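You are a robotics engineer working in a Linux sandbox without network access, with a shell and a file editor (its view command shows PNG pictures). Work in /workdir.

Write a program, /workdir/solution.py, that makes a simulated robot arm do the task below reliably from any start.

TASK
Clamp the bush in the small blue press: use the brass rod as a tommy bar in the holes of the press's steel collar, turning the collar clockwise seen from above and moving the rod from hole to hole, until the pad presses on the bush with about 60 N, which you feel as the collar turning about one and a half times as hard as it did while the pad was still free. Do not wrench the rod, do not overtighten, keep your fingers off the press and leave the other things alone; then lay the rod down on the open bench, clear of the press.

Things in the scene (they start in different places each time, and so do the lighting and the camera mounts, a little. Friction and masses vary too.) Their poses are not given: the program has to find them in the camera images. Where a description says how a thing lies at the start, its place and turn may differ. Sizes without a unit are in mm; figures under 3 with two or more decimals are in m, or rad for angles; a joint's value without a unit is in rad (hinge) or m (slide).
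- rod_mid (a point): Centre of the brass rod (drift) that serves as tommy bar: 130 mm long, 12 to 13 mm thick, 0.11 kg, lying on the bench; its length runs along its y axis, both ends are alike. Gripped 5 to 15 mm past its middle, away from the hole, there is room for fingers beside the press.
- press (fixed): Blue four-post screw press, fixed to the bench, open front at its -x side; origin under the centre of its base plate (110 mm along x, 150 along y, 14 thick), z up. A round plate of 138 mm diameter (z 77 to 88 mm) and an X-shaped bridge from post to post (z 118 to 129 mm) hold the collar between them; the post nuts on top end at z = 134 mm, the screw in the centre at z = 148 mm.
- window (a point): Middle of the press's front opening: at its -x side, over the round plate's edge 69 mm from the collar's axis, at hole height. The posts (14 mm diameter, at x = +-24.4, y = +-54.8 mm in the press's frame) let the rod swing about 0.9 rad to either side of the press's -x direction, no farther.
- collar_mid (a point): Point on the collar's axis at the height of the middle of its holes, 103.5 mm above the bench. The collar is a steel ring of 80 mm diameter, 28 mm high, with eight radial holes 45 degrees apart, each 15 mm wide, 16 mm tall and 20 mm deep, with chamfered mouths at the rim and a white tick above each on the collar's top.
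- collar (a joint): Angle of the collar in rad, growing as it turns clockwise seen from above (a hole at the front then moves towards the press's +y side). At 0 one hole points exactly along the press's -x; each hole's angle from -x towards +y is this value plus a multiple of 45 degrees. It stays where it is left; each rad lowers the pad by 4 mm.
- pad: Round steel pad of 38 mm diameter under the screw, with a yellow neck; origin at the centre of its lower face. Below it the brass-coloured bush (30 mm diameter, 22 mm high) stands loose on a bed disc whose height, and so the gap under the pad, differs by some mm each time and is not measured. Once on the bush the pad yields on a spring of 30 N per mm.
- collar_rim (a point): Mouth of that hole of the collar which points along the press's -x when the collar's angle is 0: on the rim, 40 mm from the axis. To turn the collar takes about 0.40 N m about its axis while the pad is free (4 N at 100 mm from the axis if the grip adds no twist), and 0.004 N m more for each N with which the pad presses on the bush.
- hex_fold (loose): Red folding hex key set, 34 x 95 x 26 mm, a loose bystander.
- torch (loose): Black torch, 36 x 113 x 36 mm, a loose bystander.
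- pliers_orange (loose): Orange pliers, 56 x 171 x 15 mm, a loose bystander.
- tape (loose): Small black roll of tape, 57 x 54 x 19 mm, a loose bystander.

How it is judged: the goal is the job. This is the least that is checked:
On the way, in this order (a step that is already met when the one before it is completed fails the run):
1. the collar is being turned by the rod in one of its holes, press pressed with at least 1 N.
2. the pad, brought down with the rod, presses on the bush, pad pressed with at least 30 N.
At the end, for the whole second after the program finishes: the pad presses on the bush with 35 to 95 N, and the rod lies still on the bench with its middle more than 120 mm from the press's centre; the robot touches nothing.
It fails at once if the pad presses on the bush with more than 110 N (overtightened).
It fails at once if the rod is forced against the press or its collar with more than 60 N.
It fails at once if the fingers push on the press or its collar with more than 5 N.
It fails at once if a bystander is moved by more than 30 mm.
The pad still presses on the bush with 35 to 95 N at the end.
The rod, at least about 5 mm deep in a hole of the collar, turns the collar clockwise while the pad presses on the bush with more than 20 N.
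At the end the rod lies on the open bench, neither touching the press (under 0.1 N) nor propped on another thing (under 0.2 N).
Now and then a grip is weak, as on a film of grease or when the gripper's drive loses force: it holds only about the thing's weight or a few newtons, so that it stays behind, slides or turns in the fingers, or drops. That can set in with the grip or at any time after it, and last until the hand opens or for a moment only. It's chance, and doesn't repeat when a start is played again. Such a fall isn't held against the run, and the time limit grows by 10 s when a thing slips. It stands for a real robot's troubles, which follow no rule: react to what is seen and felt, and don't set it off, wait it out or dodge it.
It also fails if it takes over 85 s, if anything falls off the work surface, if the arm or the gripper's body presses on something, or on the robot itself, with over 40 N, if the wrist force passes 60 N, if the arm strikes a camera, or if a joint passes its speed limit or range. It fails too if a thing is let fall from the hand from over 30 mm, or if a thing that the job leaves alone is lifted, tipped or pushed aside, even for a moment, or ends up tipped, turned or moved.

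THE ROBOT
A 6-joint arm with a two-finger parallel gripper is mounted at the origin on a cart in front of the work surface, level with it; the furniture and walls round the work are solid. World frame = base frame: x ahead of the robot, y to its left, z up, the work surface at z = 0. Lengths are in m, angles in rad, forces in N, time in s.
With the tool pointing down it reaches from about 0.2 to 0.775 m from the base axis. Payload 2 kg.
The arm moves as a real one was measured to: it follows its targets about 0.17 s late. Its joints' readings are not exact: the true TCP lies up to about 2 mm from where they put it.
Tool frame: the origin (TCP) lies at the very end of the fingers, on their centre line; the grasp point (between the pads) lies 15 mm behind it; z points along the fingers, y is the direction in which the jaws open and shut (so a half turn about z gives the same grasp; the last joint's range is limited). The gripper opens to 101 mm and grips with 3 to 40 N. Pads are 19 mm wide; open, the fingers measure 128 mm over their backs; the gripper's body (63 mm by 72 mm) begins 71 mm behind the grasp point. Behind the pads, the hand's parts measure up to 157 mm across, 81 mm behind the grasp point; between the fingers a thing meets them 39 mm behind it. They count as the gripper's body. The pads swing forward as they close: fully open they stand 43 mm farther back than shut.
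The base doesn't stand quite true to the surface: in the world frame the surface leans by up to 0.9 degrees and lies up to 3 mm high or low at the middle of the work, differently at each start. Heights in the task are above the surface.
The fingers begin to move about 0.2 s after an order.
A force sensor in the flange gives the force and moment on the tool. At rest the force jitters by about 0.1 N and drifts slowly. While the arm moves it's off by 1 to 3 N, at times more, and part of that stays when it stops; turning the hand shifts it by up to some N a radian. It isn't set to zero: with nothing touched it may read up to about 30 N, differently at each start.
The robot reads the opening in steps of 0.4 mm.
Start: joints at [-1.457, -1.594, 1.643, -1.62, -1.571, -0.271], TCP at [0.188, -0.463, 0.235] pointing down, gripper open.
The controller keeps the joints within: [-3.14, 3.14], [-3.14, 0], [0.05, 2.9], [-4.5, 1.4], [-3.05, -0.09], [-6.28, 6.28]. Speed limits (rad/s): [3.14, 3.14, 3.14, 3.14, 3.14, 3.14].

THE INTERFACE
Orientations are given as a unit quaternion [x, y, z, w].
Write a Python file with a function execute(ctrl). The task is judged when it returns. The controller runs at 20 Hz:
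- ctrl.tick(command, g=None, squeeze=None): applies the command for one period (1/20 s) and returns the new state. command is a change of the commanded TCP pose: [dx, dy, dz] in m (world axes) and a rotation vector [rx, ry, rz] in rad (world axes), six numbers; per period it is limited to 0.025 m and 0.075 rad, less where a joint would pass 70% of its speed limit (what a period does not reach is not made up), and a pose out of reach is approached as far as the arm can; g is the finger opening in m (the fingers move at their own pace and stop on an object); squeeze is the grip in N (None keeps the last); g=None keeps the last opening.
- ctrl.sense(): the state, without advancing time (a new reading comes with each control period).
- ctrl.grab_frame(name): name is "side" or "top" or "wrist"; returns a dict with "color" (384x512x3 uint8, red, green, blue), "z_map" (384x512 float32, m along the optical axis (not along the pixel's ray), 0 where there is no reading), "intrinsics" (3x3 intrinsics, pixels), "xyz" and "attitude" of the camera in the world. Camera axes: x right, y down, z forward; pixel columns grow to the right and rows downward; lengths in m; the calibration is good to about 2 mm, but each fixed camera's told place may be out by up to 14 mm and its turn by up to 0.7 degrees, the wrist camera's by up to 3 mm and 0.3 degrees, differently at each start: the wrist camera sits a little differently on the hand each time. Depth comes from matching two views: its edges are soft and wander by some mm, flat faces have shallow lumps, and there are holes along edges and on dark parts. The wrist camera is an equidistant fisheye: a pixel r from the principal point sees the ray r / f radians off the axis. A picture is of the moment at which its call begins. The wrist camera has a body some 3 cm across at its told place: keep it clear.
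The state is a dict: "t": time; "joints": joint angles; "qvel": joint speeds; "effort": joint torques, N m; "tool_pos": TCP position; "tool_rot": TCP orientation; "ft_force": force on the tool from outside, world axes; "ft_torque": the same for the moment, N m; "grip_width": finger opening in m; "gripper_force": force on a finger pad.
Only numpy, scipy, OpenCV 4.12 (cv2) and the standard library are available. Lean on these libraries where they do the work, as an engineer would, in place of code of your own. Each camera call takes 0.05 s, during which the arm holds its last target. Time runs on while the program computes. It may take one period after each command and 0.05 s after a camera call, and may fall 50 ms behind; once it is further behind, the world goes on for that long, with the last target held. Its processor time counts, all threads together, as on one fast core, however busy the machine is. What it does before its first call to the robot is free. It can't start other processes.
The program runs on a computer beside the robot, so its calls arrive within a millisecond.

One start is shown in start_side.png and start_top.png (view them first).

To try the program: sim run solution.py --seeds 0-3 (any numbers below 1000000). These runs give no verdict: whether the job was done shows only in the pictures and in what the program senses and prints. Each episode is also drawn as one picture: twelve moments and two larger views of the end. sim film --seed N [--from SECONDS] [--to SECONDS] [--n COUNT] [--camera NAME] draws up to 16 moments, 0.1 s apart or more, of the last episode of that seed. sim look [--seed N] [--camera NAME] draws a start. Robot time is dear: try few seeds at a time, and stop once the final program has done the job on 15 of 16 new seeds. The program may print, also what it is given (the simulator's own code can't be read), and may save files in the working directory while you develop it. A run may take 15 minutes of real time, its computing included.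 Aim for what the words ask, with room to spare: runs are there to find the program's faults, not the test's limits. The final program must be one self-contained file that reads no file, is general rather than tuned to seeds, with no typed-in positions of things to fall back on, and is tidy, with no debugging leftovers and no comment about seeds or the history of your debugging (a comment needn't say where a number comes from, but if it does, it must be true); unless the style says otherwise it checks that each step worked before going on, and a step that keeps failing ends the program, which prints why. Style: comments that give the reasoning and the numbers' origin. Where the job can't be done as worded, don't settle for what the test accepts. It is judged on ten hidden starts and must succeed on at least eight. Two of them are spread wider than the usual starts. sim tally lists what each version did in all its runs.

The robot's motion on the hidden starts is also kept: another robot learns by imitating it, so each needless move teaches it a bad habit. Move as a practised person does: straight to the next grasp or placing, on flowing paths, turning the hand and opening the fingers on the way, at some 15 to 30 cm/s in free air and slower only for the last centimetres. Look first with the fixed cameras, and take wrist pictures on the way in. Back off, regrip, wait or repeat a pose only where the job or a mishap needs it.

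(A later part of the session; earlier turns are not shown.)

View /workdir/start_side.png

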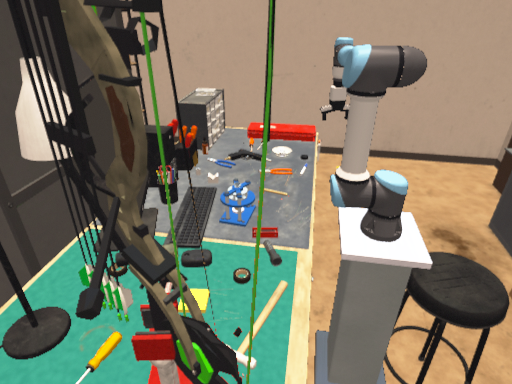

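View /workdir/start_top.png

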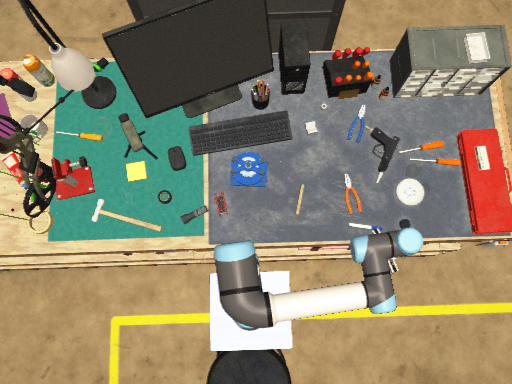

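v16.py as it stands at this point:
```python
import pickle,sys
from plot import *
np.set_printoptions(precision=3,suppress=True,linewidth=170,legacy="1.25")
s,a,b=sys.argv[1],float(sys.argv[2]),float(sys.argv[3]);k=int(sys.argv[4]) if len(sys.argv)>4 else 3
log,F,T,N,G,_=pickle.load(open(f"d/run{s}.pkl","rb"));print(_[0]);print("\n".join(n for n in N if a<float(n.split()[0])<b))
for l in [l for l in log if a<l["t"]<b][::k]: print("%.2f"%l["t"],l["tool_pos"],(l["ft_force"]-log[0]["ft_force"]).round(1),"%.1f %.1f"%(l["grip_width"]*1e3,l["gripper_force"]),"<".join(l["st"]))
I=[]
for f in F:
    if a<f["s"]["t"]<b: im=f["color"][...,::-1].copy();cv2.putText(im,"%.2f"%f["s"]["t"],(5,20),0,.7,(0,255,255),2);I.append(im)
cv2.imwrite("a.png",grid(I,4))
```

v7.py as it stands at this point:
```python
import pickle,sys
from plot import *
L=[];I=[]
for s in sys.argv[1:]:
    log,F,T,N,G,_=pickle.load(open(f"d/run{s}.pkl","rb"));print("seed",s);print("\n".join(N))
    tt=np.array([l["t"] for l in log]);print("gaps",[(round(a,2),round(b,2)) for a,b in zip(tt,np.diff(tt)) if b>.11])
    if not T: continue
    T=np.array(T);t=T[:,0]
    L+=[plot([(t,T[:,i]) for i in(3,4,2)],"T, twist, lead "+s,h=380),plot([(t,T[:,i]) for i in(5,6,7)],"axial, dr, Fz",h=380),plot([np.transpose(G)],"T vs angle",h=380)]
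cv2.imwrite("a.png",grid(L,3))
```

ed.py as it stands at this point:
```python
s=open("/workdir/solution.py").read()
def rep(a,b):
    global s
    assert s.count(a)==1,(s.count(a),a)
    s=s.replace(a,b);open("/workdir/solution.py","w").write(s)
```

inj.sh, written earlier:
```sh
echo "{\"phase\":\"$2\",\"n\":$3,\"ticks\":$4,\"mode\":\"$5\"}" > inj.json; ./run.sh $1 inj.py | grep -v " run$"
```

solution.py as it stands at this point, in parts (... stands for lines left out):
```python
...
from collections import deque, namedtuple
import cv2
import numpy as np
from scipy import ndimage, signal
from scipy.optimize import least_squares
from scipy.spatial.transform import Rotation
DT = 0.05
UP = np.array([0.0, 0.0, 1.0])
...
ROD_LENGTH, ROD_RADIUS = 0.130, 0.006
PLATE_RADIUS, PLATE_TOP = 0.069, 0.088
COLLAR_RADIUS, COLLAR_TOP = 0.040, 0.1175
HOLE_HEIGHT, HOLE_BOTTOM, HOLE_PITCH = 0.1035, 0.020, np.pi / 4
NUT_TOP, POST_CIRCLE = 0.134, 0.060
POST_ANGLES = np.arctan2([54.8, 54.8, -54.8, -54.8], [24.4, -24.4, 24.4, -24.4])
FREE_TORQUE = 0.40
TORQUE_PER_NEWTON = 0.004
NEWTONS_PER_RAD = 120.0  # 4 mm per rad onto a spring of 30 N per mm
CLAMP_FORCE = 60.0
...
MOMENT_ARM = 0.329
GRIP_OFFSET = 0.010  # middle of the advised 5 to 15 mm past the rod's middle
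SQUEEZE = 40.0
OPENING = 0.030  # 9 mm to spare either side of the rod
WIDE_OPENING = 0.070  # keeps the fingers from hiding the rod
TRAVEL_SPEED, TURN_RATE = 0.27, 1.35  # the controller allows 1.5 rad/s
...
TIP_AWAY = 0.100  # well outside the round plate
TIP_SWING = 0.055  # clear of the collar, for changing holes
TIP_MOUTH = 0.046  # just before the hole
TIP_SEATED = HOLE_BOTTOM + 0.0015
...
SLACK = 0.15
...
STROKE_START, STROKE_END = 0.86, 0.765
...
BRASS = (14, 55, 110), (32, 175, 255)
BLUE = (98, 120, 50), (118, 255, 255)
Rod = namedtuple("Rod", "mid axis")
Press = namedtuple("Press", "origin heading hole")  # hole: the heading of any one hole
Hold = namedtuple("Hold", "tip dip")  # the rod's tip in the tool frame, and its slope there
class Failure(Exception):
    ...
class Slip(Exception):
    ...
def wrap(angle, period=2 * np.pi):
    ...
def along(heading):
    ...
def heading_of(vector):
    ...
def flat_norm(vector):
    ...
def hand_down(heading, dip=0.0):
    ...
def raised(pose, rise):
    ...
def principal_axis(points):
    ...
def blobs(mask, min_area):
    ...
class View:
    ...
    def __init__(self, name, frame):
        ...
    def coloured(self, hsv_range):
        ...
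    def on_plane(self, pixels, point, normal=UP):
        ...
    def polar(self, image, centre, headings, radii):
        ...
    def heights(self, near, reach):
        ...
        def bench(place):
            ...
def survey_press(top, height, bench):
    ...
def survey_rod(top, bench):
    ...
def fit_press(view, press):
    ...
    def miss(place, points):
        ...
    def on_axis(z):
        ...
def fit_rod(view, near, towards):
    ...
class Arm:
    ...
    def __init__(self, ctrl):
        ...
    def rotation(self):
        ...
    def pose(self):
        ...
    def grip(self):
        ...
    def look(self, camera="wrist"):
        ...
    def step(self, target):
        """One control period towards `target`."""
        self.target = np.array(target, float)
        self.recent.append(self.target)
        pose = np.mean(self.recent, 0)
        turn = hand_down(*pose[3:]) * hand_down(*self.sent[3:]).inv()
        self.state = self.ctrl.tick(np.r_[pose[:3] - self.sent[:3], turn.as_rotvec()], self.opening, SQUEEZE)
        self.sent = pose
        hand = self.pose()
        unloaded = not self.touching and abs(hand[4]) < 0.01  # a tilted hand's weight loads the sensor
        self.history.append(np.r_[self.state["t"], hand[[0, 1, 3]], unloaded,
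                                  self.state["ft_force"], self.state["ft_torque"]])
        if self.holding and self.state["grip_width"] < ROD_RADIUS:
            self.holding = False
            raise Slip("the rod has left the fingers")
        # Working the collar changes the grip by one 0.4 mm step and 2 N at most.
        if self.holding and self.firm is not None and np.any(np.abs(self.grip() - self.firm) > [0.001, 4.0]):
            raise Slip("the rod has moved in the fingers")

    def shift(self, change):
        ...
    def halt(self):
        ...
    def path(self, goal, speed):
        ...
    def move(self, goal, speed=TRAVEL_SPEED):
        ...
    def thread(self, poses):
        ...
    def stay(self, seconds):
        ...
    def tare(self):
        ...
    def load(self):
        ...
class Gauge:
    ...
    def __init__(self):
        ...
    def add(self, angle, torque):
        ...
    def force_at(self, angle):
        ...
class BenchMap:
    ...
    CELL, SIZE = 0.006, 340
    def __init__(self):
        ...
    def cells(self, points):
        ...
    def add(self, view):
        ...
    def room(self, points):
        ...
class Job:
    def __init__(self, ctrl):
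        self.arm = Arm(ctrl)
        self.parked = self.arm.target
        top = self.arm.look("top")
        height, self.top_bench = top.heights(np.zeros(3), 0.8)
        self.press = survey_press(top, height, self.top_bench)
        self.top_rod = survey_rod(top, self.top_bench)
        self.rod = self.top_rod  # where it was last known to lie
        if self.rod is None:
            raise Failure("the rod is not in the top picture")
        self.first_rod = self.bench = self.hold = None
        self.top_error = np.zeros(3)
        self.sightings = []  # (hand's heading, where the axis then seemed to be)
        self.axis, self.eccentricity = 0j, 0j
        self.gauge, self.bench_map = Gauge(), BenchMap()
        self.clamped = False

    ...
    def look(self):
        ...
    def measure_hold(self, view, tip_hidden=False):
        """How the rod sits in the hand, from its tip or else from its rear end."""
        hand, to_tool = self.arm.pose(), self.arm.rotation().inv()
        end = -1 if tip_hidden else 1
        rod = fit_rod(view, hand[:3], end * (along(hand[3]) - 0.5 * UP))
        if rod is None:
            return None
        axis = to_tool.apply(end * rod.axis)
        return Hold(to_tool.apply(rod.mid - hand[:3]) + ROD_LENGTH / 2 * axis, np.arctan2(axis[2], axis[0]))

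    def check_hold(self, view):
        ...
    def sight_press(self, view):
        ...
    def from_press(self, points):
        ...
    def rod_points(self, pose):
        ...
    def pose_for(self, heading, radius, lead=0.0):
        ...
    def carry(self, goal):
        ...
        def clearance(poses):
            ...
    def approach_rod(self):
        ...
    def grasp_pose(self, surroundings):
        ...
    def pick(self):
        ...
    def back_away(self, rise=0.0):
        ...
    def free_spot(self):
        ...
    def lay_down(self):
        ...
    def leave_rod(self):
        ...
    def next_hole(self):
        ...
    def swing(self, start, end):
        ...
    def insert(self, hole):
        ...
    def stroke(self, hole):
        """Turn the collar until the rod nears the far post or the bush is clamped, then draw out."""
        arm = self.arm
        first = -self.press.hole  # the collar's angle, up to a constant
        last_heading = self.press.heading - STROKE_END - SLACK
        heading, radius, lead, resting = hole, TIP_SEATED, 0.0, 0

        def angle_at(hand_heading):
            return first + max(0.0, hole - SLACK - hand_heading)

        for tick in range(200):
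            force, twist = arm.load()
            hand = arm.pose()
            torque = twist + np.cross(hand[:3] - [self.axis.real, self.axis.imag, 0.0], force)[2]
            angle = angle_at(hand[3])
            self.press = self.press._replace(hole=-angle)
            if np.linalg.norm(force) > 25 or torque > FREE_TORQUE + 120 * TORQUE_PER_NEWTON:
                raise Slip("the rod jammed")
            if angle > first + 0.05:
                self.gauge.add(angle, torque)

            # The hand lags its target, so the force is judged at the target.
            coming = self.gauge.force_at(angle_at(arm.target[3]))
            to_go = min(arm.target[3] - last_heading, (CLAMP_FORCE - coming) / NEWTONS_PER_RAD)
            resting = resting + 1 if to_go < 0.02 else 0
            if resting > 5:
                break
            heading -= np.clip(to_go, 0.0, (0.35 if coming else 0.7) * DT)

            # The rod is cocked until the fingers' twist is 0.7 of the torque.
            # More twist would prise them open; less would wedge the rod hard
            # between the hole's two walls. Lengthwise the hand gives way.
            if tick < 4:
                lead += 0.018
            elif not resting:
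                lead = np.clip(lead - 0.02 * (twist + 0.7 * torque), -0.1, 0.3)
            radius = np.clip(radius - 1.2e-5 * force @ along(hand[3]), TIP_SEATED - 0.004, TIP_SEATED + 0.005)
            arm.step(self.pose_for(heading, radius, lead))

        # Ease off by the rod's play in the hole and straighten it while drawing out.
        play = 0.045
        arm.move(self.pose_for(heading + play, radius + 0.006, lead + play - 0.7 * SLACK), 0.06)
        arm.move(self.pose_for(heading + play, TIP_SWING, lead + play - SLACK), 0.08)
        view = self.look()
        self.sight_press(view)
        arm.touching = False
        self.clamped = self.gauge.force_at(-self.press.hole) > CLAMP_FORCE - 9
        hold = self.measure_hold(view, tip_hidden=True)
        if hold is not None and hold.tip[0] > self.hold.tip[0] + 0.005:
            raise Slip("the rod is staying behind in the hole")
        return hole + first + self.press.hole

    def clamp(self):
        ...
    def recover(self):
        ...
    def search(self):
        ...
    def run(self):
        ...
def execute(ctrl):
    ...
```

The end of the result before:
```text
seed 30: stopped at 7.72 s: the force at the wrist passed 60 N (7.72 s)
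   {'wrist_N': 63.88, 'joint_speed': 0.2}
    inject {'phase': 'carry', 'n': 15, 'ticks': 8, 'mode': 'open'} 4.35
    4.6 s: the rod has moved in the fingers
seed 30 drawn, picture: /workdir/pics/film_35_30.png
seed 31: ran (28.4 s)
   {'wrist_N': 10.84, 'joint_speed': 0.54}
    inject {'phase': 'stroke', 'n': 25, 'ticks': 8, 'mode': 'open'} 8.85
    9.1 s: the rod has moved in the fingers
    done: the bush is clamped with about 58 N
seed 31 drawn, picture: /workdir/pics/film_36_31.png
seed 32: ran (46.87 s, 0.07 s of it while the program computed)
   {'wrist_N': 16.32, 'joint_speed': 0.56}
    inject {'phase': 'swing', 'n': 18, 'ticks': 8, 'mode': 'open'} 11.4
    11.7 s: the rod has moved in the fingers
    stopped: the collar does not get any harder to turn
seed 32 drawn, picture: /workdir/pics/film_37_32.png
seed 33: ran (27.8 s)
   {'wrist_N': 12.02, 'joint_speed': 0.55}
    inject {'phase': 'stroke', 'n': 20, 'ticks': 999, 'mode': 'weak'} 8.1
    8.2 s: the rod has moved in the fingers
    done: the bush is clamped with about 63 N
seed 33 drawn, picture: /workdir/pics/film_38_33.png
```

```bash
cd /workdir; ls d/run3*; python3 v16.py 32 11 22 4; cp a.png b.png; python3 v16.py 31 8.7 17 4;cp a.png c.png; python3 v16.py 30 4 9 3
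```

View /workdir/b.png

View /workdir/pics/film_35_30.png

```text
d/run3.pkl
d/run30.pkl
d/run31.pkl
d/run32.pkl
d/run33.pkl
[0.505 0.056 0.002]
16.00 hold (array([69.9,  0.5, -4.3]), 0.003) 
16.85 hold (array([69.9,  0.5, -4.3]), 0.003) 
17.55 hold (array([69.9,  0.3, -4.2]), 0.004) 
17.55   press d=[-0.7  1.  -0. ] dhead=-0.005 dhole=-0.008 hole=0.816 ecc=(0.4+0.9j)
18.20 hold (array([69.7,  0.3, -4.3]), 0.003) 
18.20   press d=[-1.1 -0.5  0.1] dhead=0.009 dhole=0.006 hole=0.812 ecc=(0.3+1.1j)
21.50   press d=[ 1.   0.  -0.1] dhead=-0.003 dhole=-0.011 hole=0.650 ecc=(0.3+1j)
21.50 hold (array([60.9,  1. , -4.5]), -0.001) rear
11.05 [0.426 0.152 0.101] [ 2.2  1.4 -0.7] 10.9 35.0 thread<swing<clamp
11.25 [0.405 0.132 0.101] [ 1.1  0.2 -0.8] 10.9 35.0 thread<swing<clamp
11.45 [0.389 0.104 0.101] [ 2.3  0.3 -1.6] 10.9 35.0 thread<swing<clamp
11.65 [0.38  0.072 0.101] [ 2.7  1.4 -0.2] 13.5 0.0 thread<swing<clamp
11.85 [0.378 0.063 0.101] [ 3.   1.1 -0.4] 13.5 0.0 move<back_away<recover
12.05 [0.365 0.067 0.101] [ 2.8  1.1 -0.1] 8.6 0.0 stay<recover
12.25 [0.356 0.065 0.102] [2.5 0.8 0. ] -0.0 0.0 move<search<recover
12.45 [0.359 0.061 0.115] [ 3.4  0.8 -0.8] 17.6 0.0 move<search<recover
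12.65 [0.352 0.061 0.143] [ 3.7  1.2 -0.5] 43.1 0.0 move<search<recover
12.85 [0.339 0.06  0.174] [2.9 1.6 0.3] 68.6 0.0 stay<search<recover
13.10 [0.331 0.06  0.189] [3.  1.6 0.4] 70.1 0.0 move<approach_rod<pick
13.30 [0.331 0.052 0.185] [2.9 2.3 0.1] 70.1 0.0 move<approach_rod<pick
13.50 [0.331 0.03  0.172] [ 3.5  1.1 -0. ] 70.1 0.0 move<approach_rod<pick
13.70 [0.332 0.004 0.157] [ 2.3 -0.2  1.2] 70.1 0.0 move<approach_rod<pick
13.90 [ 0.333 -0.018  0.139] [1.1 0.  0.9] 70.1 0.0 move<approach_rod<pick
14.15 [ 0.333 -0.027  0.11 ] [ 0.9 -0.3  0.1] 70.1 0.0 move<pick
14.35 [ 0.335 -0.029  0.085] [1.6 0.4 0.2] 58.5 0.0 move<pick
14.55 [ 0.339 -0.034  0.057] [1.5 0.  0.1] 33.4 0.0 move<pick
14.75 [ 0.343 -0.038  0.033] [1.3 0.2 0. ] 30.0 0.0 move<pick
14.95 [ 0.344 -0.039  0.016] [ 1.8  0.1 -0.1] 30.0 0.0 stay<pick
15.15 [ 0.344 -0.039  0.006] [1.5 0.  0.3] 30.0 0.0 pick
15.35 [ 0.344 -0.039  0.004] [1.2 0.2 0.3] 17.6 0.0 pick
15.55 [ 0.344 -0.039  0.004] [-0.9  1.4 12.6] 10.9 34.0 pick
15.75 [ 0.344 -0.039  0.004] [ 1.3  0.3 -1.8] 10.5 34.7 move<pick
15.95 [ 0.344 -0.039  0.02 ] [ 1.4 -0.2 -1.7] 10.5 34.7 move<pick
16.20 [ 0.344 -0.039  0.055] [ 1.8 -0.9 -1.5] 10.5 34.7 move<carry<clamp
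16.40 [ 0.342 -0.034  0.076] [ 1.8 -0.9 -0.2] 10.5 34.7 move<carry<clamp
16.60 [ 0.338 -0.024  0.085] [ 2.4  0.  -1.1] 10.5 34.7 move<carry<clamp
16.80 [ 0.334 -0.013  0.091] [ 2.9  0.6 -0.9] 10.5 34.7 move<carry<clamp
17.05 [ 0.33  -0.001  0.098] [ 2.6  0.6 -1.3] 10.5 34.7 thread<clamp
17.25 [0.34  0.008 0.101] [ 1.8  2.  -0.8] 10.5 34.7 thread<clamp
17.45 [0.362 0.014 0.102] [ 3.4  1.9 -1. ] 10.5 34.7 thread<clamp
17.70 [0.379 0.018 0.101] [ 2.9  1.8 -1.1] 10.5 34.7 thread<swing<clamp
17.90 [0.386 0.011 0.102] [ 2.7  2.7 -1.1] 10.5 34.7 thread<swing<clamp
18.10 [ 0.398 -0.009  0.102] [ 3.4  2.5 -1. ] 10.5 34.7 move<insert<clamp
18.35 [ 0.407 -0.019  0.101] [ 3.   2.4 -1.2] 10.5 34.7 insert<clamp
18.55 [ 0.412 -0.018  0.101] [ 3.2  2.5 -1.3] 10.5 34.7 insert<clamp
18.75 [ 0.417 -0.014  0.101] [ 3.5  2.4 -0.8] 10.5 34.7 insert<clamp
18.95 [ 0.422 -0.011  0.101] [ 3.3  2.8 -1.8] 10.5 34.7 insert<clamp
19.15 [ 0.427 -0.007  0.101] [ 3.3  2.6 -1.1] 10.5 34.7 stroke<clamp
19.35 [ 0.429 -0.002  0.101] [ 3.5  2.7 -0.9] 10.5 34.7 stroke<clamp
19.55 [0.424 0.008 0.102] [ 5.5 -3.1 -0.8] 10.9 35.6 stroke<clamp
19.75 [0.419 0.019 0.102] [ 0.5 -9.  -0.7] 10.9 36.6 stroke<clamp
19.95 [0.416 0.032 0.101] [-2.8 -7.8  0. ] 10.9 35.9 stroke<clamp
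20.15 [0.414 0.046 0.101] [-5.8 -6.5  0.4] 10.9 35.4 stroke<clamp
20.35 [0.414 0.059 0.101] [-7.8 -5.6  0.1] 10.5 35.2 stroke<clamp
20.55 [0.416 0.072 0.101] [-10.8  -4.6   0.2] 10.9 35.3 stroke<clamp
20.75 [0.419 0.084 0.101] [-14.5  -3.5   0.9] 10.9 35.6 stroke<clamp
20.95 [0.423 0.094 0.101] [-13.9  -3.8   0.3] 10.9 36.0 stroke<clamp
21.15 [0.425 0.097 0.101] [-6.8 -7.  -0.7] 10.9 36.1 move<stroke<clamp
21.35 [0.42  0.096 0.101] [ 0.1 -5.4 -1.4] 10.9 36.0 move<stroke<clamp
21.60 [0.406 0.098 0.101] [ 2.1  1.2 -0.9] 10.5 34.8 thread<swing<clamp
21.80 [0.394 0.091 0.102] [ 2.4  1.3 -1.3] 10.5 34.8 thread<swing<clamp
[ 0.571 -0.019  0.002]
13.85 hold (array([79.2,  0.3, -6.2]), -0.039) 
14.50 hold (array([79.2,  0.4, -6.2]), -0.041) 
15.20 hold (array([79.2,  0.3, -6.2]), -0.04) 
15.20   press d=[-0.3 -0.2 -0.1] dhead=-0.001 dhole=-0.076 hole=0.609 ecc=-0.8j
15.70 hold (array([78.7,  0.4, -6.3]), -0.041) 
15.70   press d=[0.2 0.1 0.1] dhead=0.002 dhole=0.001 hole=0.608 ecc=(-0.1-0.9j)
8.75 [ 0.475 -0.028  0.102] [-1.5 -8.4 -1.6] 10.9 35.1 stroke<clamp
8.95 [ 0.475 -0.014  0.102] [-1.6 -7.8 -1.5] 10.9 35.1 stroke<clamp
9.15 [ 0.476 -0.001  0.102] [-2.9 -2.9 -1.7] 13.5 2.1 move<recover
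9.35 [ 0.474 -0.002  0.102] [-2.4  0.4 -0.2] 13.5 0.0 move<recover
9.55 [ 0.467 -0.002  0.102] [-2.5  0.7 -0.3] 2.3 0.0 move<recover
9.75 [ 0.465 -0.002  0.104] [-2.9  0.8 -1.2] -0.0 0.0 move<search<recover
9.95 [ 0.465 -0.002  0.122] [-2.8  0.2 -0.8] 24.0 0.0 move<search<recover
10.15 [ 0.456 -0.     0.152] [-2.9  0.7  0.6] 49.5 0.0 stay<search<recover
10.35 [0.443 0.003 0.179] [-3.4  1.   0.2] 70.1 0.0 stay<search<recover
10.60 [0.439 0.004 0.191] [-3.6  1.  -1.2] 70.1 0.0 move<approach_rod<pick
10.80 [0.447 0.001 0.203] [-3.4  1.   0.6] 70.1 0.0 move<approach_rod<pick
11.05 [ 0.455 -0.001  0.195] [-2.7  0.3 -0.5] 70.1 0.0 move<pick
11.25 [ 0.457 -0.002  0.173] [-2.8  0.3 -0.2] 64.9 0.0 move<pick
11.45 [ 0.463 -0.003  0.144] [-3.6  0.1 -0.1] 39.8 0.0 move<pick
11.65 [ 0.469 -0.004  0.117] [-3.5  1.  -0.7] 30.0 0.0 move<pick
11.85 [ 0.47  -0.005  0.099] [-3.9  0.7 -0.1] 30.0 0.0 stay<pick
12.05 [ 0.471 -0.005  0.087] [-3.7  0.7 -1. ] 30.0 0.0 pick
12.25 [ 0.471 -0.005  0.083] [-3.7  0.6 -1.1] 20.6 0.0 pick
12.45 [ 0.471 -0.004  0.082] [-6.9  4.8  3.8] 11.2 34.9 pick
12.65 [ 0.471 -0.004  0.082] [-3.3  2.2 -0.3] 13.5 5.5 move<pick
12.85 [ 0.468 -0.004  0.082] [-3.6  1.5 -1.1] 13.5 3.8 move<pick
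13.05 [ 0.463 -0.003  0.08 ] [-2.9  4.8 -0. ] 10.5 40.4 move<pick
13.25 [ 0.455 -0.002  0.078] [-3.3  0.7 -1.4] 10.5 38.5 move<back_away<pick
13.45 [ 0.449 -0.001  0.078] [-3.4  0.3 -1.8] 10.5 38.5 move<back_away<pick
13.65 [0.44  0.001 0.081] [-3.   0.7 -1.7] 10.5 38.5 move<back_away<pick
13.85 [0.422 0.003 0.082] [-4.1  1.4 -2.4] 10.5 38.5 move<pick
14.10 [0.412 0.001 0.082] [-3.3  1.4 -1.7] 10.5 38.5 move<carry<clamp
14.30 [ 0.411 -0.022  0.086] [-3.   1.3 -0.8] 10.5 38.5 move<carry<clamp
14.50 [ 0.408 -0.061  0.091] [-4.8  0.1 -1.6] 10.5 38.5 move<carry<clamp
14.75 [ 0.408 -0.099  0.097] [-5.3 -1.2 -1.3] 10.5 38.5 thread<clamp
14.95 [ 0.421 -0.106  0.099] [-6.  -1.4 -1.2] 10.5 38.5 thread<clamp
15.15 [ 0.44  -0.097  0.099] [-4.4 -1.  -1.2] 10.5 38.5 thread<clamp
15.40 [ 0.453 -0.091  0.099] [-5.6 -0.7 -1.6] 10.5 38.5 thread<swing<clamp
15.60 [ 0.463 -0.097  0.099] [-5.1 -0.7 -1.4] 10.5 38.5 move<insert<clamp
15.85 [ 0.473 -0.103  0.099] [-5.4 -1.4 -1.4] 10.5 38.5 insert<clamp
16.05 [ 0.478 -0.1    0.099] [-5.2 -1.  -1. ] 10.5 38.5 insert<clamp
16.25 [ 0.483 -0.096  0.099] [-5.1 -1.3 -1. ] 10.5 38.5 insert<clamp
16.45 [ 0.487 -0.091  0.099] [-8.4  0.7 -1.5] 10.5 39.6 insert<clamp
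16.65 [ 0.492 -0.087  0.099] [-7.7  0.4 -1.3] 10.5 39.5 stroke<clamp
16.85 [ 0.493 -0.082  0.099] [-6.8 -0.3 -1. ] 10.5 39.1 stroke<clamp
[ 0.521 -0.08   0.001]
4.90 hold (array([ 67.2, -20.4,  86.1]), -0.013) 
4.05 [ 0.477 -0.347  0.077] [-1.4 -2.8 -1.2] 10.9 34.8 move<carry<clamp
4.20 [ 0.458 -0.316  0.082] [-1.7 -2.3 -1.6] 10.9 34.8 move<carry<clamp
4.35 [ 0.437 -0.284  0.086] [-0.9 -2.2 -1.4] 10.9 34.8 move<carry<clamp
4.50 [ 0.415 -0.251  0.089] [ 0.1 -3.4 -0.7] 10.9 34.8 move<carry<clamp
4.65 [ 0.394 -0.218  0.092] [-3.1  0.2  0.3] 13.5 0.0 stay<recover
4.80 [ 0.391 -0.213  0.092] [-1.  -2.6 -0.4] 13.5 0.0 stay<recover
5.00 [ 0.392 -0.215  0.092] [-1.3 -2.7 -0.1] 8.6 0.0 move<carry<lay_down<recover
5.15 [ 0.393 -0.213  0.092] [-0.3 -4.1 -0.8] 0.0 0.0 move<search<recover
5.30 [ 0.386 -0.204  0.098] [-1.2 -2.5 -1.3] 4.9 0.0 move<search<recover
5.45 [ 0.383 -0.202  0.113] [ 0.1 -2.7 -0.4] 24.0 0.0 move<search<recover
5.60 [ 0.377 -0.202  0.135] [-0.9 -2.9 -0.3] 43.1 0.0 move<search<recover
5.75 [ 0.367 -0.202  0.16 ] [-0.5 -2.9 -0. ] 62.2 0.0 stay<search<recover
5.90 [ 0.359 -0.203  0.18 ] [-1.5 -2.5  0.5] 70.1 0.0 stay<search<recover
6.10 [ 0.354 -0.203  0.189] [-1.2 -3.3  0.5] 70.1 0.0 move<approach_rod<pick
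6.25 [ 0.355 -0.201  0.183] [-1.1 -4.   0.2] 70.1 0.0 move<approach_rod<pick
6.40 [ 0.357 -0.195  0.163] [-0.7 -2.2 -0.4] 70.1 0.0 move<approach_rod<pick
6.55 [ 0.359 -0.19   0.136] [-0.7 -2.3 -0.2] 70.1 0.0 move<approach_rod<pick
6.75 [ 0.36  -0.187  0.108] [-1.  -3.7 -0. ] 70.1 0.0 move<pick
6.90 [ 0.361 -0.187  0.09 ] [-1.5 -3.  -0.7] 64.9 0.0 move<pick
7.05 [ 0.365 -0.187  0.069] [-1.2 -2.7 -0.5] 45.8 0.0 move<pick
7.20 [ 0.37  -0.186  0.048] [-1.5 -2.3 -0.5] 30.0 0.0 move<pick
7.35 [ 0.373 -0.185  0.03 ] [-0.8 -2.9 -0.2] 30.0 0.0 move<pick
7.50 [ 0.374 -0.185  0.017] [-0.6 -3.2 -0.5] 30.0 0.0 stay<pick
7.65 [ 0.374 -0.185  0.008] [-11.9   2.1  44.4] 30.0 22.6 pick
```

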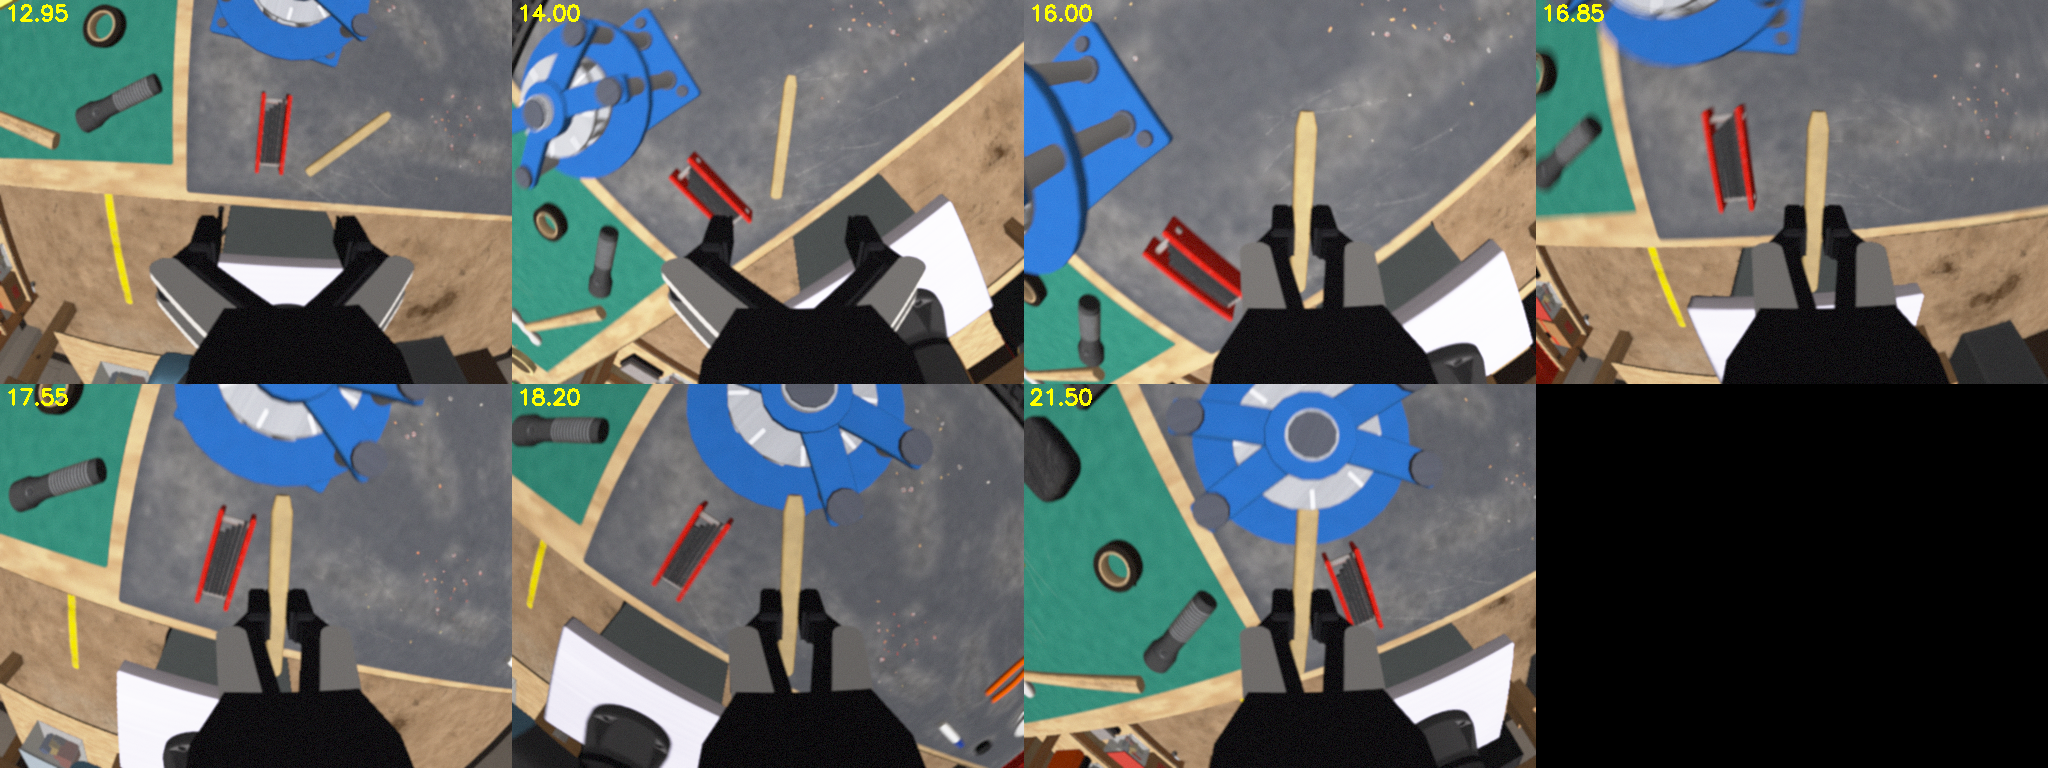

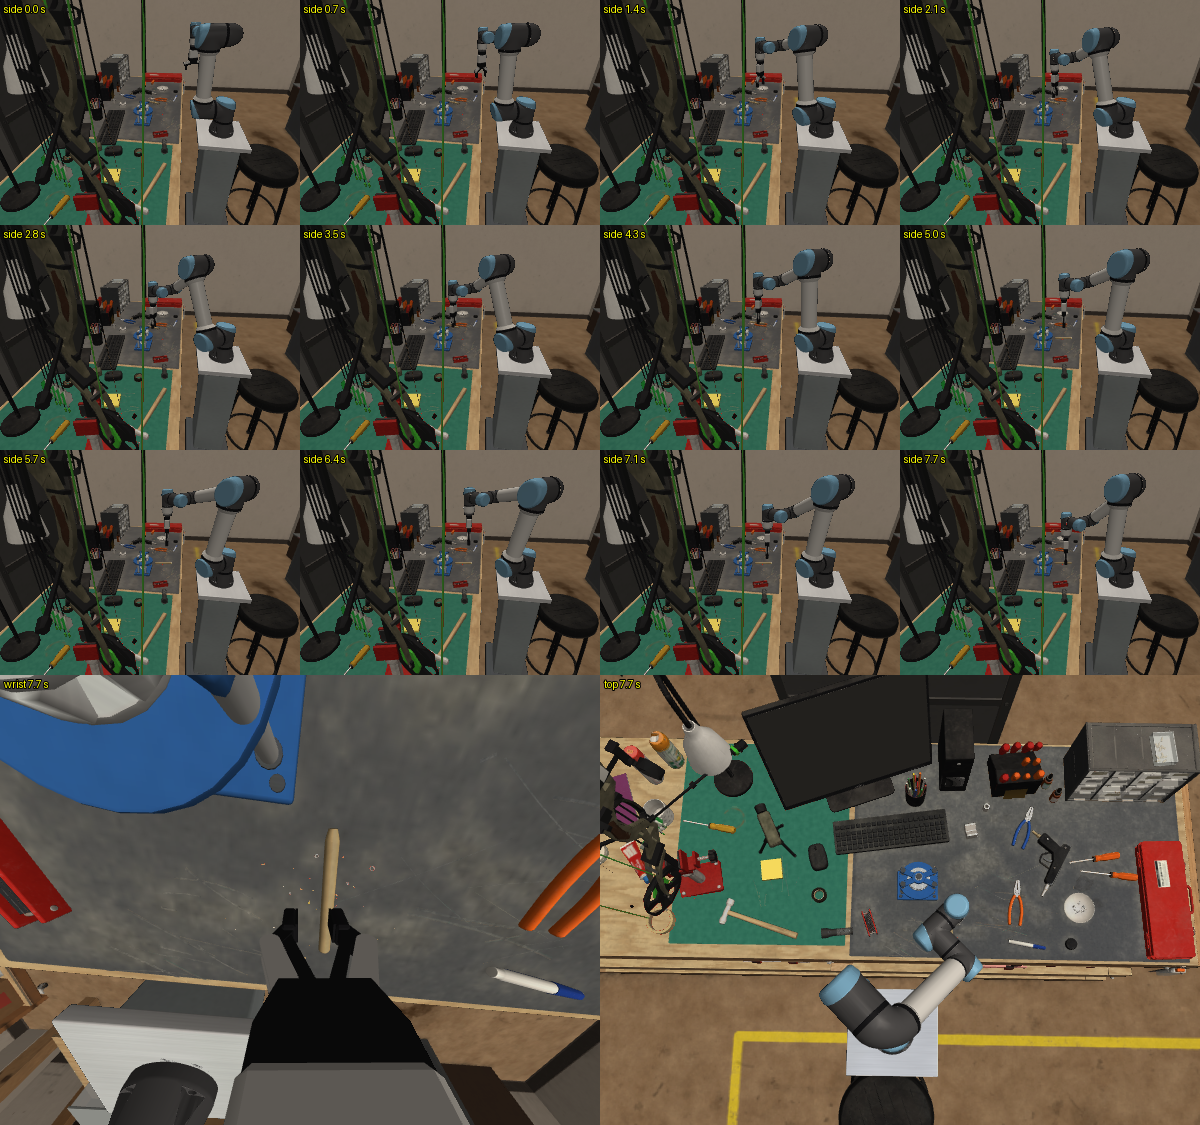

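```bash
cd /workdir; cat > v18.py <<'E'
import pickle,sys
from solution import *
np.set_printoptions(precision=4,suppress=True,linewidth=170,legacy="1.25")
for s,a,b in((30,4.5,8),(32,12,15),(31,10,12)):
    log,F,*_=pickle.load(open(f"d/run{s}.pkl","rb"))
    for f in F:
        if a<f["s"]["t"]<b: print(s,round(f["s"]["t"],2),fit_rod(View("wrist",f),f["s"]["tool_pos"],np.array([1,0,0])))
for s in list(range(10,22))+[31,33]:
    log,F,*_=pickle.load(open(f"d/run{s}.pkl","rb"));f=F[-1];R=Rotation.from_quat(f["s"]["tool_rot"]);r=fit_rod(View("wrist",f),f["s"]["tool_pos"],R.apply([1,0,0]))
    g=F[-3];R2=Rotation.from_quat(g["s"]["tool_rot"]);r2=fit_rod(View("wrist",g),g["s"]["tool_pos"],R2.apply([1,0,0]))
    print(s,R.inv().apply(r.mid-f["s"]["tool_pos"])[:2]*1e3-R2.inv().apply(r2.mid-g["s"]["tool_pos"])[:2]*1e3,R.inv().apply(r.axis))
E
python3 v18.py; python3 v7.py 32 31 33 | head -50
```

View /workdir/a.png

```text
30 4.9 Rod(mid=array([ 0.3933, -0.1983,  0.005 ]), axis=array([0.9919, 0.1265, 0.0127]))
30 5.95 Rod(mid=array([ 0.3935, -0.1975,  0.0051]), axis=array([0.9921, 0.1246, 0.015 ]))
30 6.6 Rod(mid=array([ 0.3931, -0.1974,  0.0048]), axis=array([0.992 , 0.126 , 0.0114]))
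32 12.95 Rod(mid=array([ 0.3511, -0.0387,  0.0085]), axis=array([ 0.6904, -0.7234,  0.0016]))
32 14.0 Rod(mid=array([ 0.351 , -0.0391,  0.0083]), axis=array([ 0.6871, -0.7266,  0.0043]))
31 10.4 Rod(mid=array([ 0.4699, -0.0044,  0.0873]), axis=array([ 0.9485, -0.1857,  0.2565]))
31 10.95 Rod(mid=array([ 0.4694, -0.0046,  0.087 ]), axis=array([ 0.9498, -0.1829,  0.2538]))
10 [0.4859 0.0031] [ 0.9999 -0.003   0.015 ]
11 [2.8653 0.229 ] [ 1.      0.0047 -0.0034]
12 [ 0.1334 -0.556 ] [ 1.      0.0035 -0.0047]
13 [ 0.6292 -0.4277] [ 0.9999 -0.0012  0.0116]
14 [ 0.1985 -0.8014] [ 1.      0.0018 -0.0045]
15 [-0.5895  0.1751] [0.9999 0.0047 0.0145]
16 [ 0.2513 -0.4116] [1.     0.0036 0.0067]
17 [ 0.7201 -0.6417] [ 1.      0.0049 -0.0028]
18 [0.01   0.0837] [ 1.      0.0018 -0.0055]
19 [0.3925 0.2804] [1.     0.0016 0.    ]
20 [-0.1512  1.0514] [ 1.      0.0003 -0.0047]
21 [-0.0359 -0.4009] [1.     0.0007 0.008 ]
31 [ 0.6336 -0.4419] [ 0.9995 -0.0274 -0.0123]
33 [-0.0041 -0.8723] [ 0.9998 -0.0167  0.014 ]
seed 32
4.00 hold (array([75. , -0.2, -4.5]), 0.003) 
5.75 hold (array([75.1, -0.4, -4.6]), 0.005) 
6.45 hold (array([75. , -0.3, -4.6]), 0.005) 
6.45   press d=[ 1.5  2.7 -1.7] dhead=0.132 dhole=0.000 hole=0.545 ecc=0.3j
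7.00 hold (array([74.5, -0.5, -4.7]), 0.004) 
7.00   press d=[-0.9 -0.2  0.1] dhead=0.007 dhole=0.006 hole=0.544 ecc=(-0.1+1.8j)
10.70   press d=[ 1.3 -0.6  0. ] dhead=-0.005 dhole=-0.031 hole=0.819 ecc=(0.3+1j)
10.70 hold (array([71.8,  0.2, -5. ]), -0.001) rear
16.00 hold (array([69.9,  0.5, -4.3]), 0.003) 
16.85 hold (array([69.9,  0.5, -4.3]), 0.003) 
17.55 hold (array([69.9,  0.3, -4.2]), 0.004) 
17.55   press d=[-0.7  1.  -0. ] dhead=-0.005 dhole=-0.008 hole=0.816 ecc=(0.4+0.9j)
18.20 hold (array([69.7,  0.3, -4.3]), 0.003) 
18.20   press d=[-1.1 -0.5  0.1] dhead=0.009 dhole=0.006 hole=0.812 ecc=(0.3+1.1j)
21.50   press d=[ 1.   0.  -0.1] dhead=-0.003 dhole=-0.011 hole=0.650 ecc=(0.3+1j)
21.50 hold (array([60.9,  1. , -4.5]), -0.001) rear
22.45 hold (array([69.5,  0.2, -4.3]), 0.004) 
22.45   press d=[-0.8  0.1  0.1] dhead=0.004 dhole=0.001 hole=0.647 ecc=(0.3+1.1j)
24.65   press d=[-0.6 -0.3 -0.1] dhead=-0.002 dhole=0.005 hole=0.646 ecc=(0.2+1.2j)
24.65 hold (array([60.5,  1. , -4.5]), 0.002) rear
25.05 hold (array([69.3,  0.2, -4.4]), 0.001) 
25.05   press d=[0.4 0.1 0.1] dhead=0.002 dhole=0.000 hole=0.644 ecc=(0.1+1.2j)
27.25   press d=[-0.5 -0.2 -0.1] dhead=-0.001 dhole=0.007 hole=0.645 ecc=(0.1+1.3j)
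27.25 hold (array([64.8,  1.1, -4.4]), 0.002) rear
27.65 hold (array([69.5,  0.2, -4.3]), 0.004) 
27.65   press d=[0.4 0.2 0.1] dhead=0.002 dhole=0.001 hole=0.644 ecc=(0.1+1.3j)
29.85   press d=[-0.5 -0.1 -0.1] dhead=0.000 dhole=0.008 hole=0.644 ecc=1.4j
29.85 hold (array([61.1,  1. , -4.4]), 0.001) rear
30.25 hold (array([69.5,  0.2, -4.3]), 0.004) 
30.25   press d=[0.5 0.1 0.1] dhead=-0.002 dhole=0.000 hole=0.646 ecc=1.4j
32.45   press d=[-0.5 -0.1 -0.1] dhead=-0.000 dhole=0.007 hole=0.646 ecc=1.4j
32.45 hold (array([59.2,  0.9, -4.4]), 0.003) rear
32.85 hold (array([69.5,  0.2, -4.3]), 0.002) 
32.85   press d=[0.5 0.1 0.1] dhead=-0.001 dhole=-0.000 hole=0.646 ecc=1.4j
35.05   press d=[-0.5 -0.1 -0.1] dhead=0.000 dhole=0.007 hole=0.646 ecc=(-0+1.4j)
35.05 hold (array([59. ,  0.9, -4.4]), 0.001) rear
35.45 hold (array([69.5,  0.2, -4.4]), 0.002) 
35.45   press d=[0.5 0.1 0.1] dhead=0.001 dhole=-0.000 hole=0.645 ecc=(-0+1.4j)
37.65   press d=[-0.5 -0.1 -0.1] dhead=0.001 dhole=0.007 hole=0.644 ecc=(-0+1.4j)
37.65 hold (array([59. ,  0.9, -4.4]), 0.001) rear
38.05 hold (array([69.5,  0.2, -4.3]), 0.003) 
38.05   press d=[0.5 0.1 0.1] dhead=-0.001 dhole=0.001 hole=0.645 ecc=(-0+1.4j)
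40.25   press d=[-0.5 -0.1 -0.1] dhead=-0.001 dhole=0.007 hole=0.645 ecc=(-0+1.4j)
40.25 hold (array([55.7,  0.8, -4.4]), 0.003) rear
40.65 hold (array([69.5,  0.2, -4.3]), 0.003) 
40.65   press d=[0.5 0.1 0.1] dhead=-0.001 dhole=0.000 hole=0.646 ecc=(-0+1.4j)
42.85   press d=[-0.5 -0.1 -0.1] dhead=0.001 dhole=0.008 hole=0.645 ecc=(-0.1+1.4j)
42.85 hold (array([56.7,  0.9, -4.5]), 0.001) rear
43.25 hold (array([69.5,  0.2, -4.3]), 0.003)
```

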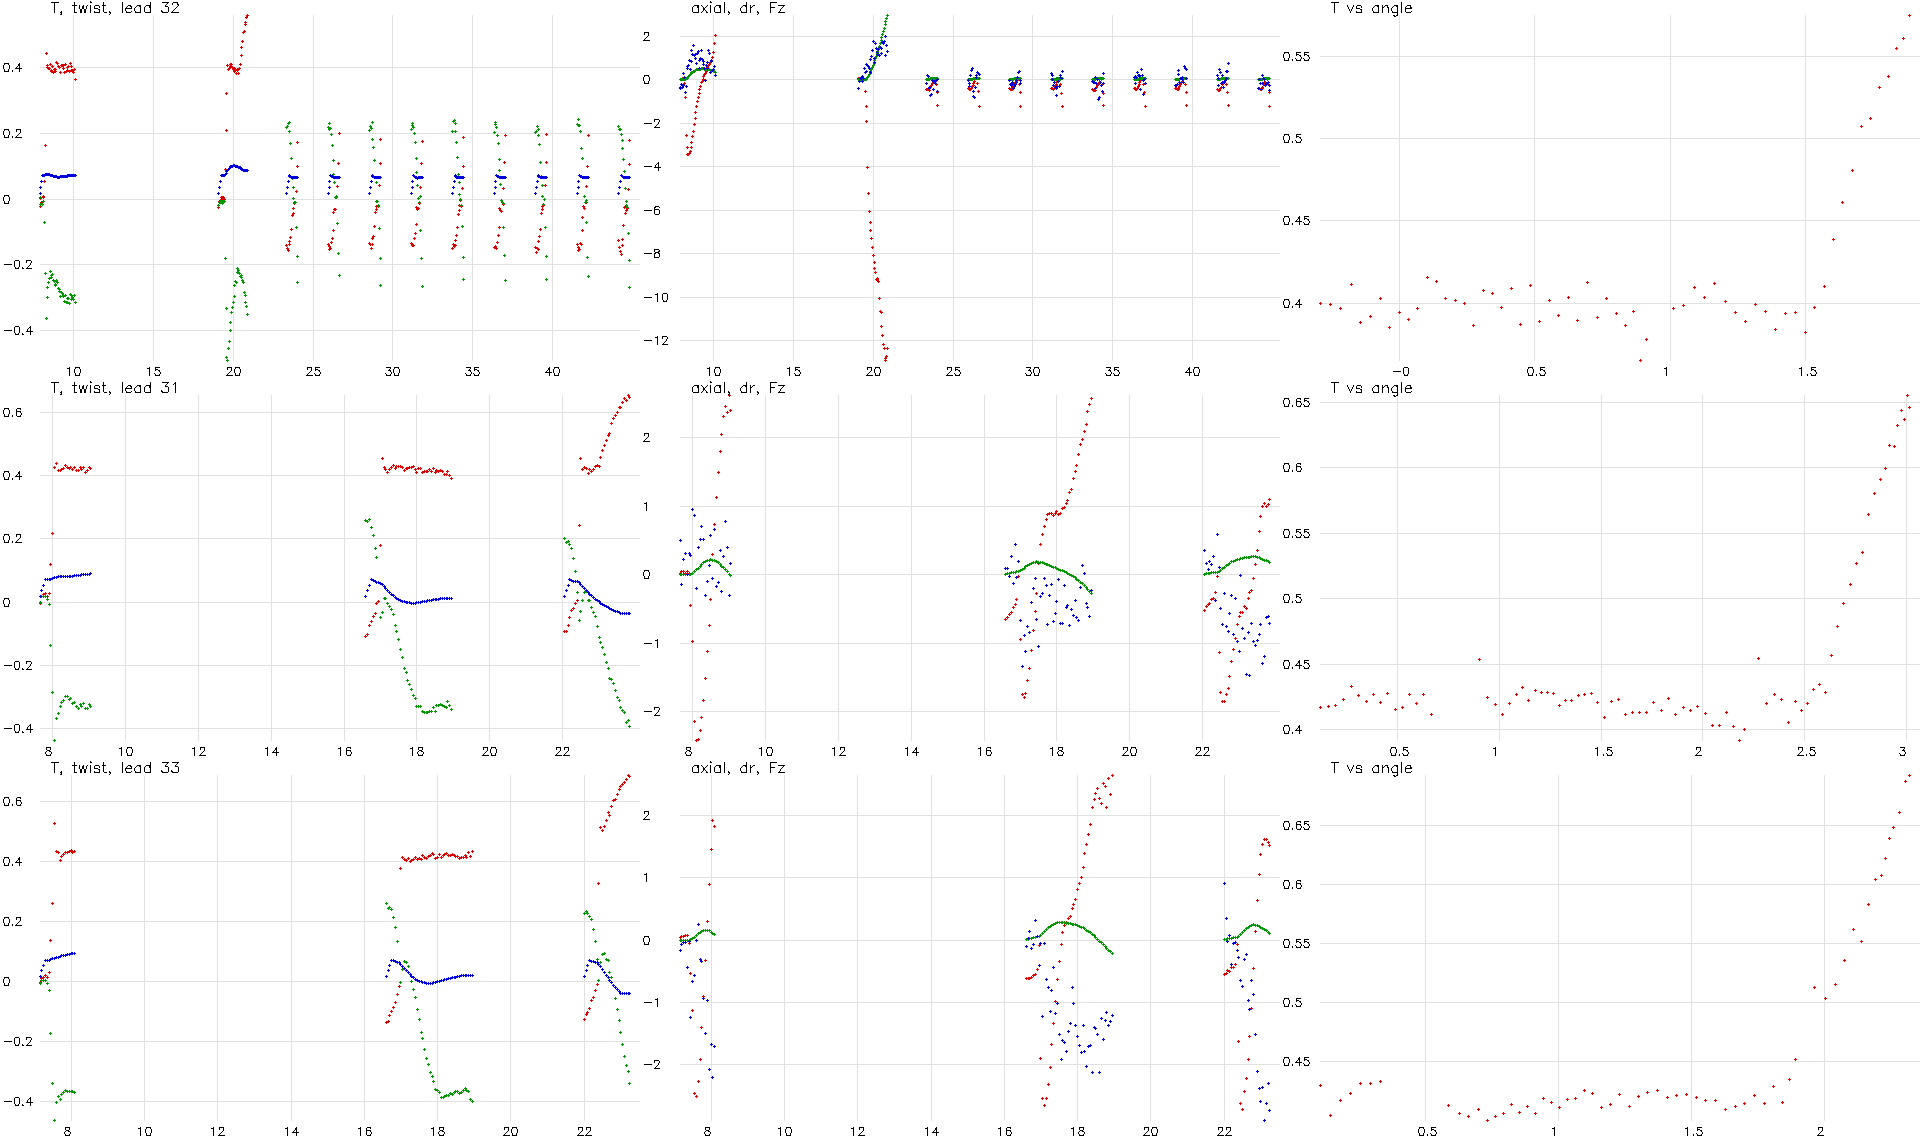

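```bash
cd /workdir; python3 - <<'E'
import ed
from ed import rep
rep('''        pose = np.mean(self.recent, 0)
''','''        # What the controller clips is lost for good, so steps stay inside its limits,
        # also that of the last joint, which has to make up for the base's turn.
        change = np.mean(self.recent, 0) - self.sent
        travel, turning = np.linalg.norm(change[:3]), np.linalg.norm(change[3:])
        wrist = turning + flat_norm(change) / flat_norm(self.sent)
        pose = self.sent + change / max(1.0, travel / 0.016, turning / 0.072, wrist / 0.104)
''')
rep('''        axis = to_tool.apply(end * rod.axis)
        return Hold(to_tool.apply(rod.mid - hand[:3]) + ROD_LENGTH / 2 * axis, np.arctan2(axis[2], axis[0]))
''','''        mid, axis = to_tool.apply([rod.mid - hand[:3], end * rod.axis])
        if np.linalg.norm(np.cross(mid, axis)) > 0.015:
            return None  # it does not pass between the pads
        return Hold(mid + ROD_LENGTH / 2 * axis, np.arctan2(axis[2], axis[0]))
''')
rep("(CLAMP_FORCE - coming)","(self.aim - coming)")
rep("        self.clamped = False\n","        self.aim = CLAMP_FORCE + 2  # the hand turns back just short of its target\n        self.clamped = False\n")
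rep('''> CLAMP_FORCE - 9
''','''> 0.8 * CLAMP_FORCE
        if coming > CLAMP_FORCE - 2 and not self.clamped:
            self.aim = min(self.aim + 8, 80)  # the ticks show that the collar fell short
''')
E
bash inj.sh 30 carry 15 8 open; bash inj.sh 32 swing 18 8 open; bash inj.sh 34 stroke 20 999 weak;  bash inj.sh 35 insert 3 8 open; bash inj.sh 36 lay_down 3 8 open; bash inj.sh 37 insert 14 8 open
```

```text
seed 30: ran (23.15 s)
   {'wrist_N': 11.19, 'joint_speed': 0.55}
    inject {'phase': 'carry', 'n': 15, 'ticks': 8, 'mode': 'open'} 4.35
    4.6 s: the rod has moved in the fingers
    done: the bush is clamped with about 59 N
seed 30 drawn, picture: /workdir/pics/film_39_30.png
seed 32: ran (25.5 s)
   {'wrist_N': 12.05, 'joint_speed': 0.56}
    inject {'phase': 'swing', 'n': 18, 'ticks': 8, 'mode': 'open'} 11.4
    11.7 s: the rod has moved in the fingers
    done: the bush is clamped with about 60 N
seed 32 drawn, picture: /workdir/pics/film_40_32.png
seed 34: ran (26.1 s)
   {'wrist_N': 11.03, 'joint_speed': 0.57}
    inject {'phase': 'stroke', 'n': 20, 'ticks': 999, 'mode': 'weak'} 7.8
    7.8 s: the rod has moved in the fingers
    done: the bush is clamped with about 63 N
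seed 34 drawn, picture: /workdir/pics/film_41_34.png
seed 35: ran (25.4 s)
   {'wrist_N': 10.68, 'joint_speed': 0.55}
    inject {'phase': 'insert', 'n': 3, 'ticks': 8, 'mode': 'open'} 5.85
    6.2 s: the rod has moved in the fingers
    done: the bush is clamped with about 58 N
seed 35 drawn, picture: /workdir/pics/film_42_35.png
seed 36: ran (24.25 s)
   {'wrist_N': 11.17, 'joint_speed': 0.54}
    inject {'phase': 'lay_down', 'n': 3, 'ticks': 8, 'mode': 'open'} 15.7
    15.9 s: the rod has moved in the fingers
    done: the bush is clamped with about 57 N
seed 36 drawn, picture: /workdir/pics/film_43_36.png
seed 37: ran (25.9 s)
   {'wrist_N': 19.93, 'joint_speed': 0.56}
    inject {'phase': 'insert', 'n': 14, 'ticks': 8, 'mode': 'open'} 6.85
    7.1 s: the rod has moved in the fingers
    done: the bush is clamped with about 58 N
seed 37 drawn, picture: /workdir/pics/film_44_37.png
```

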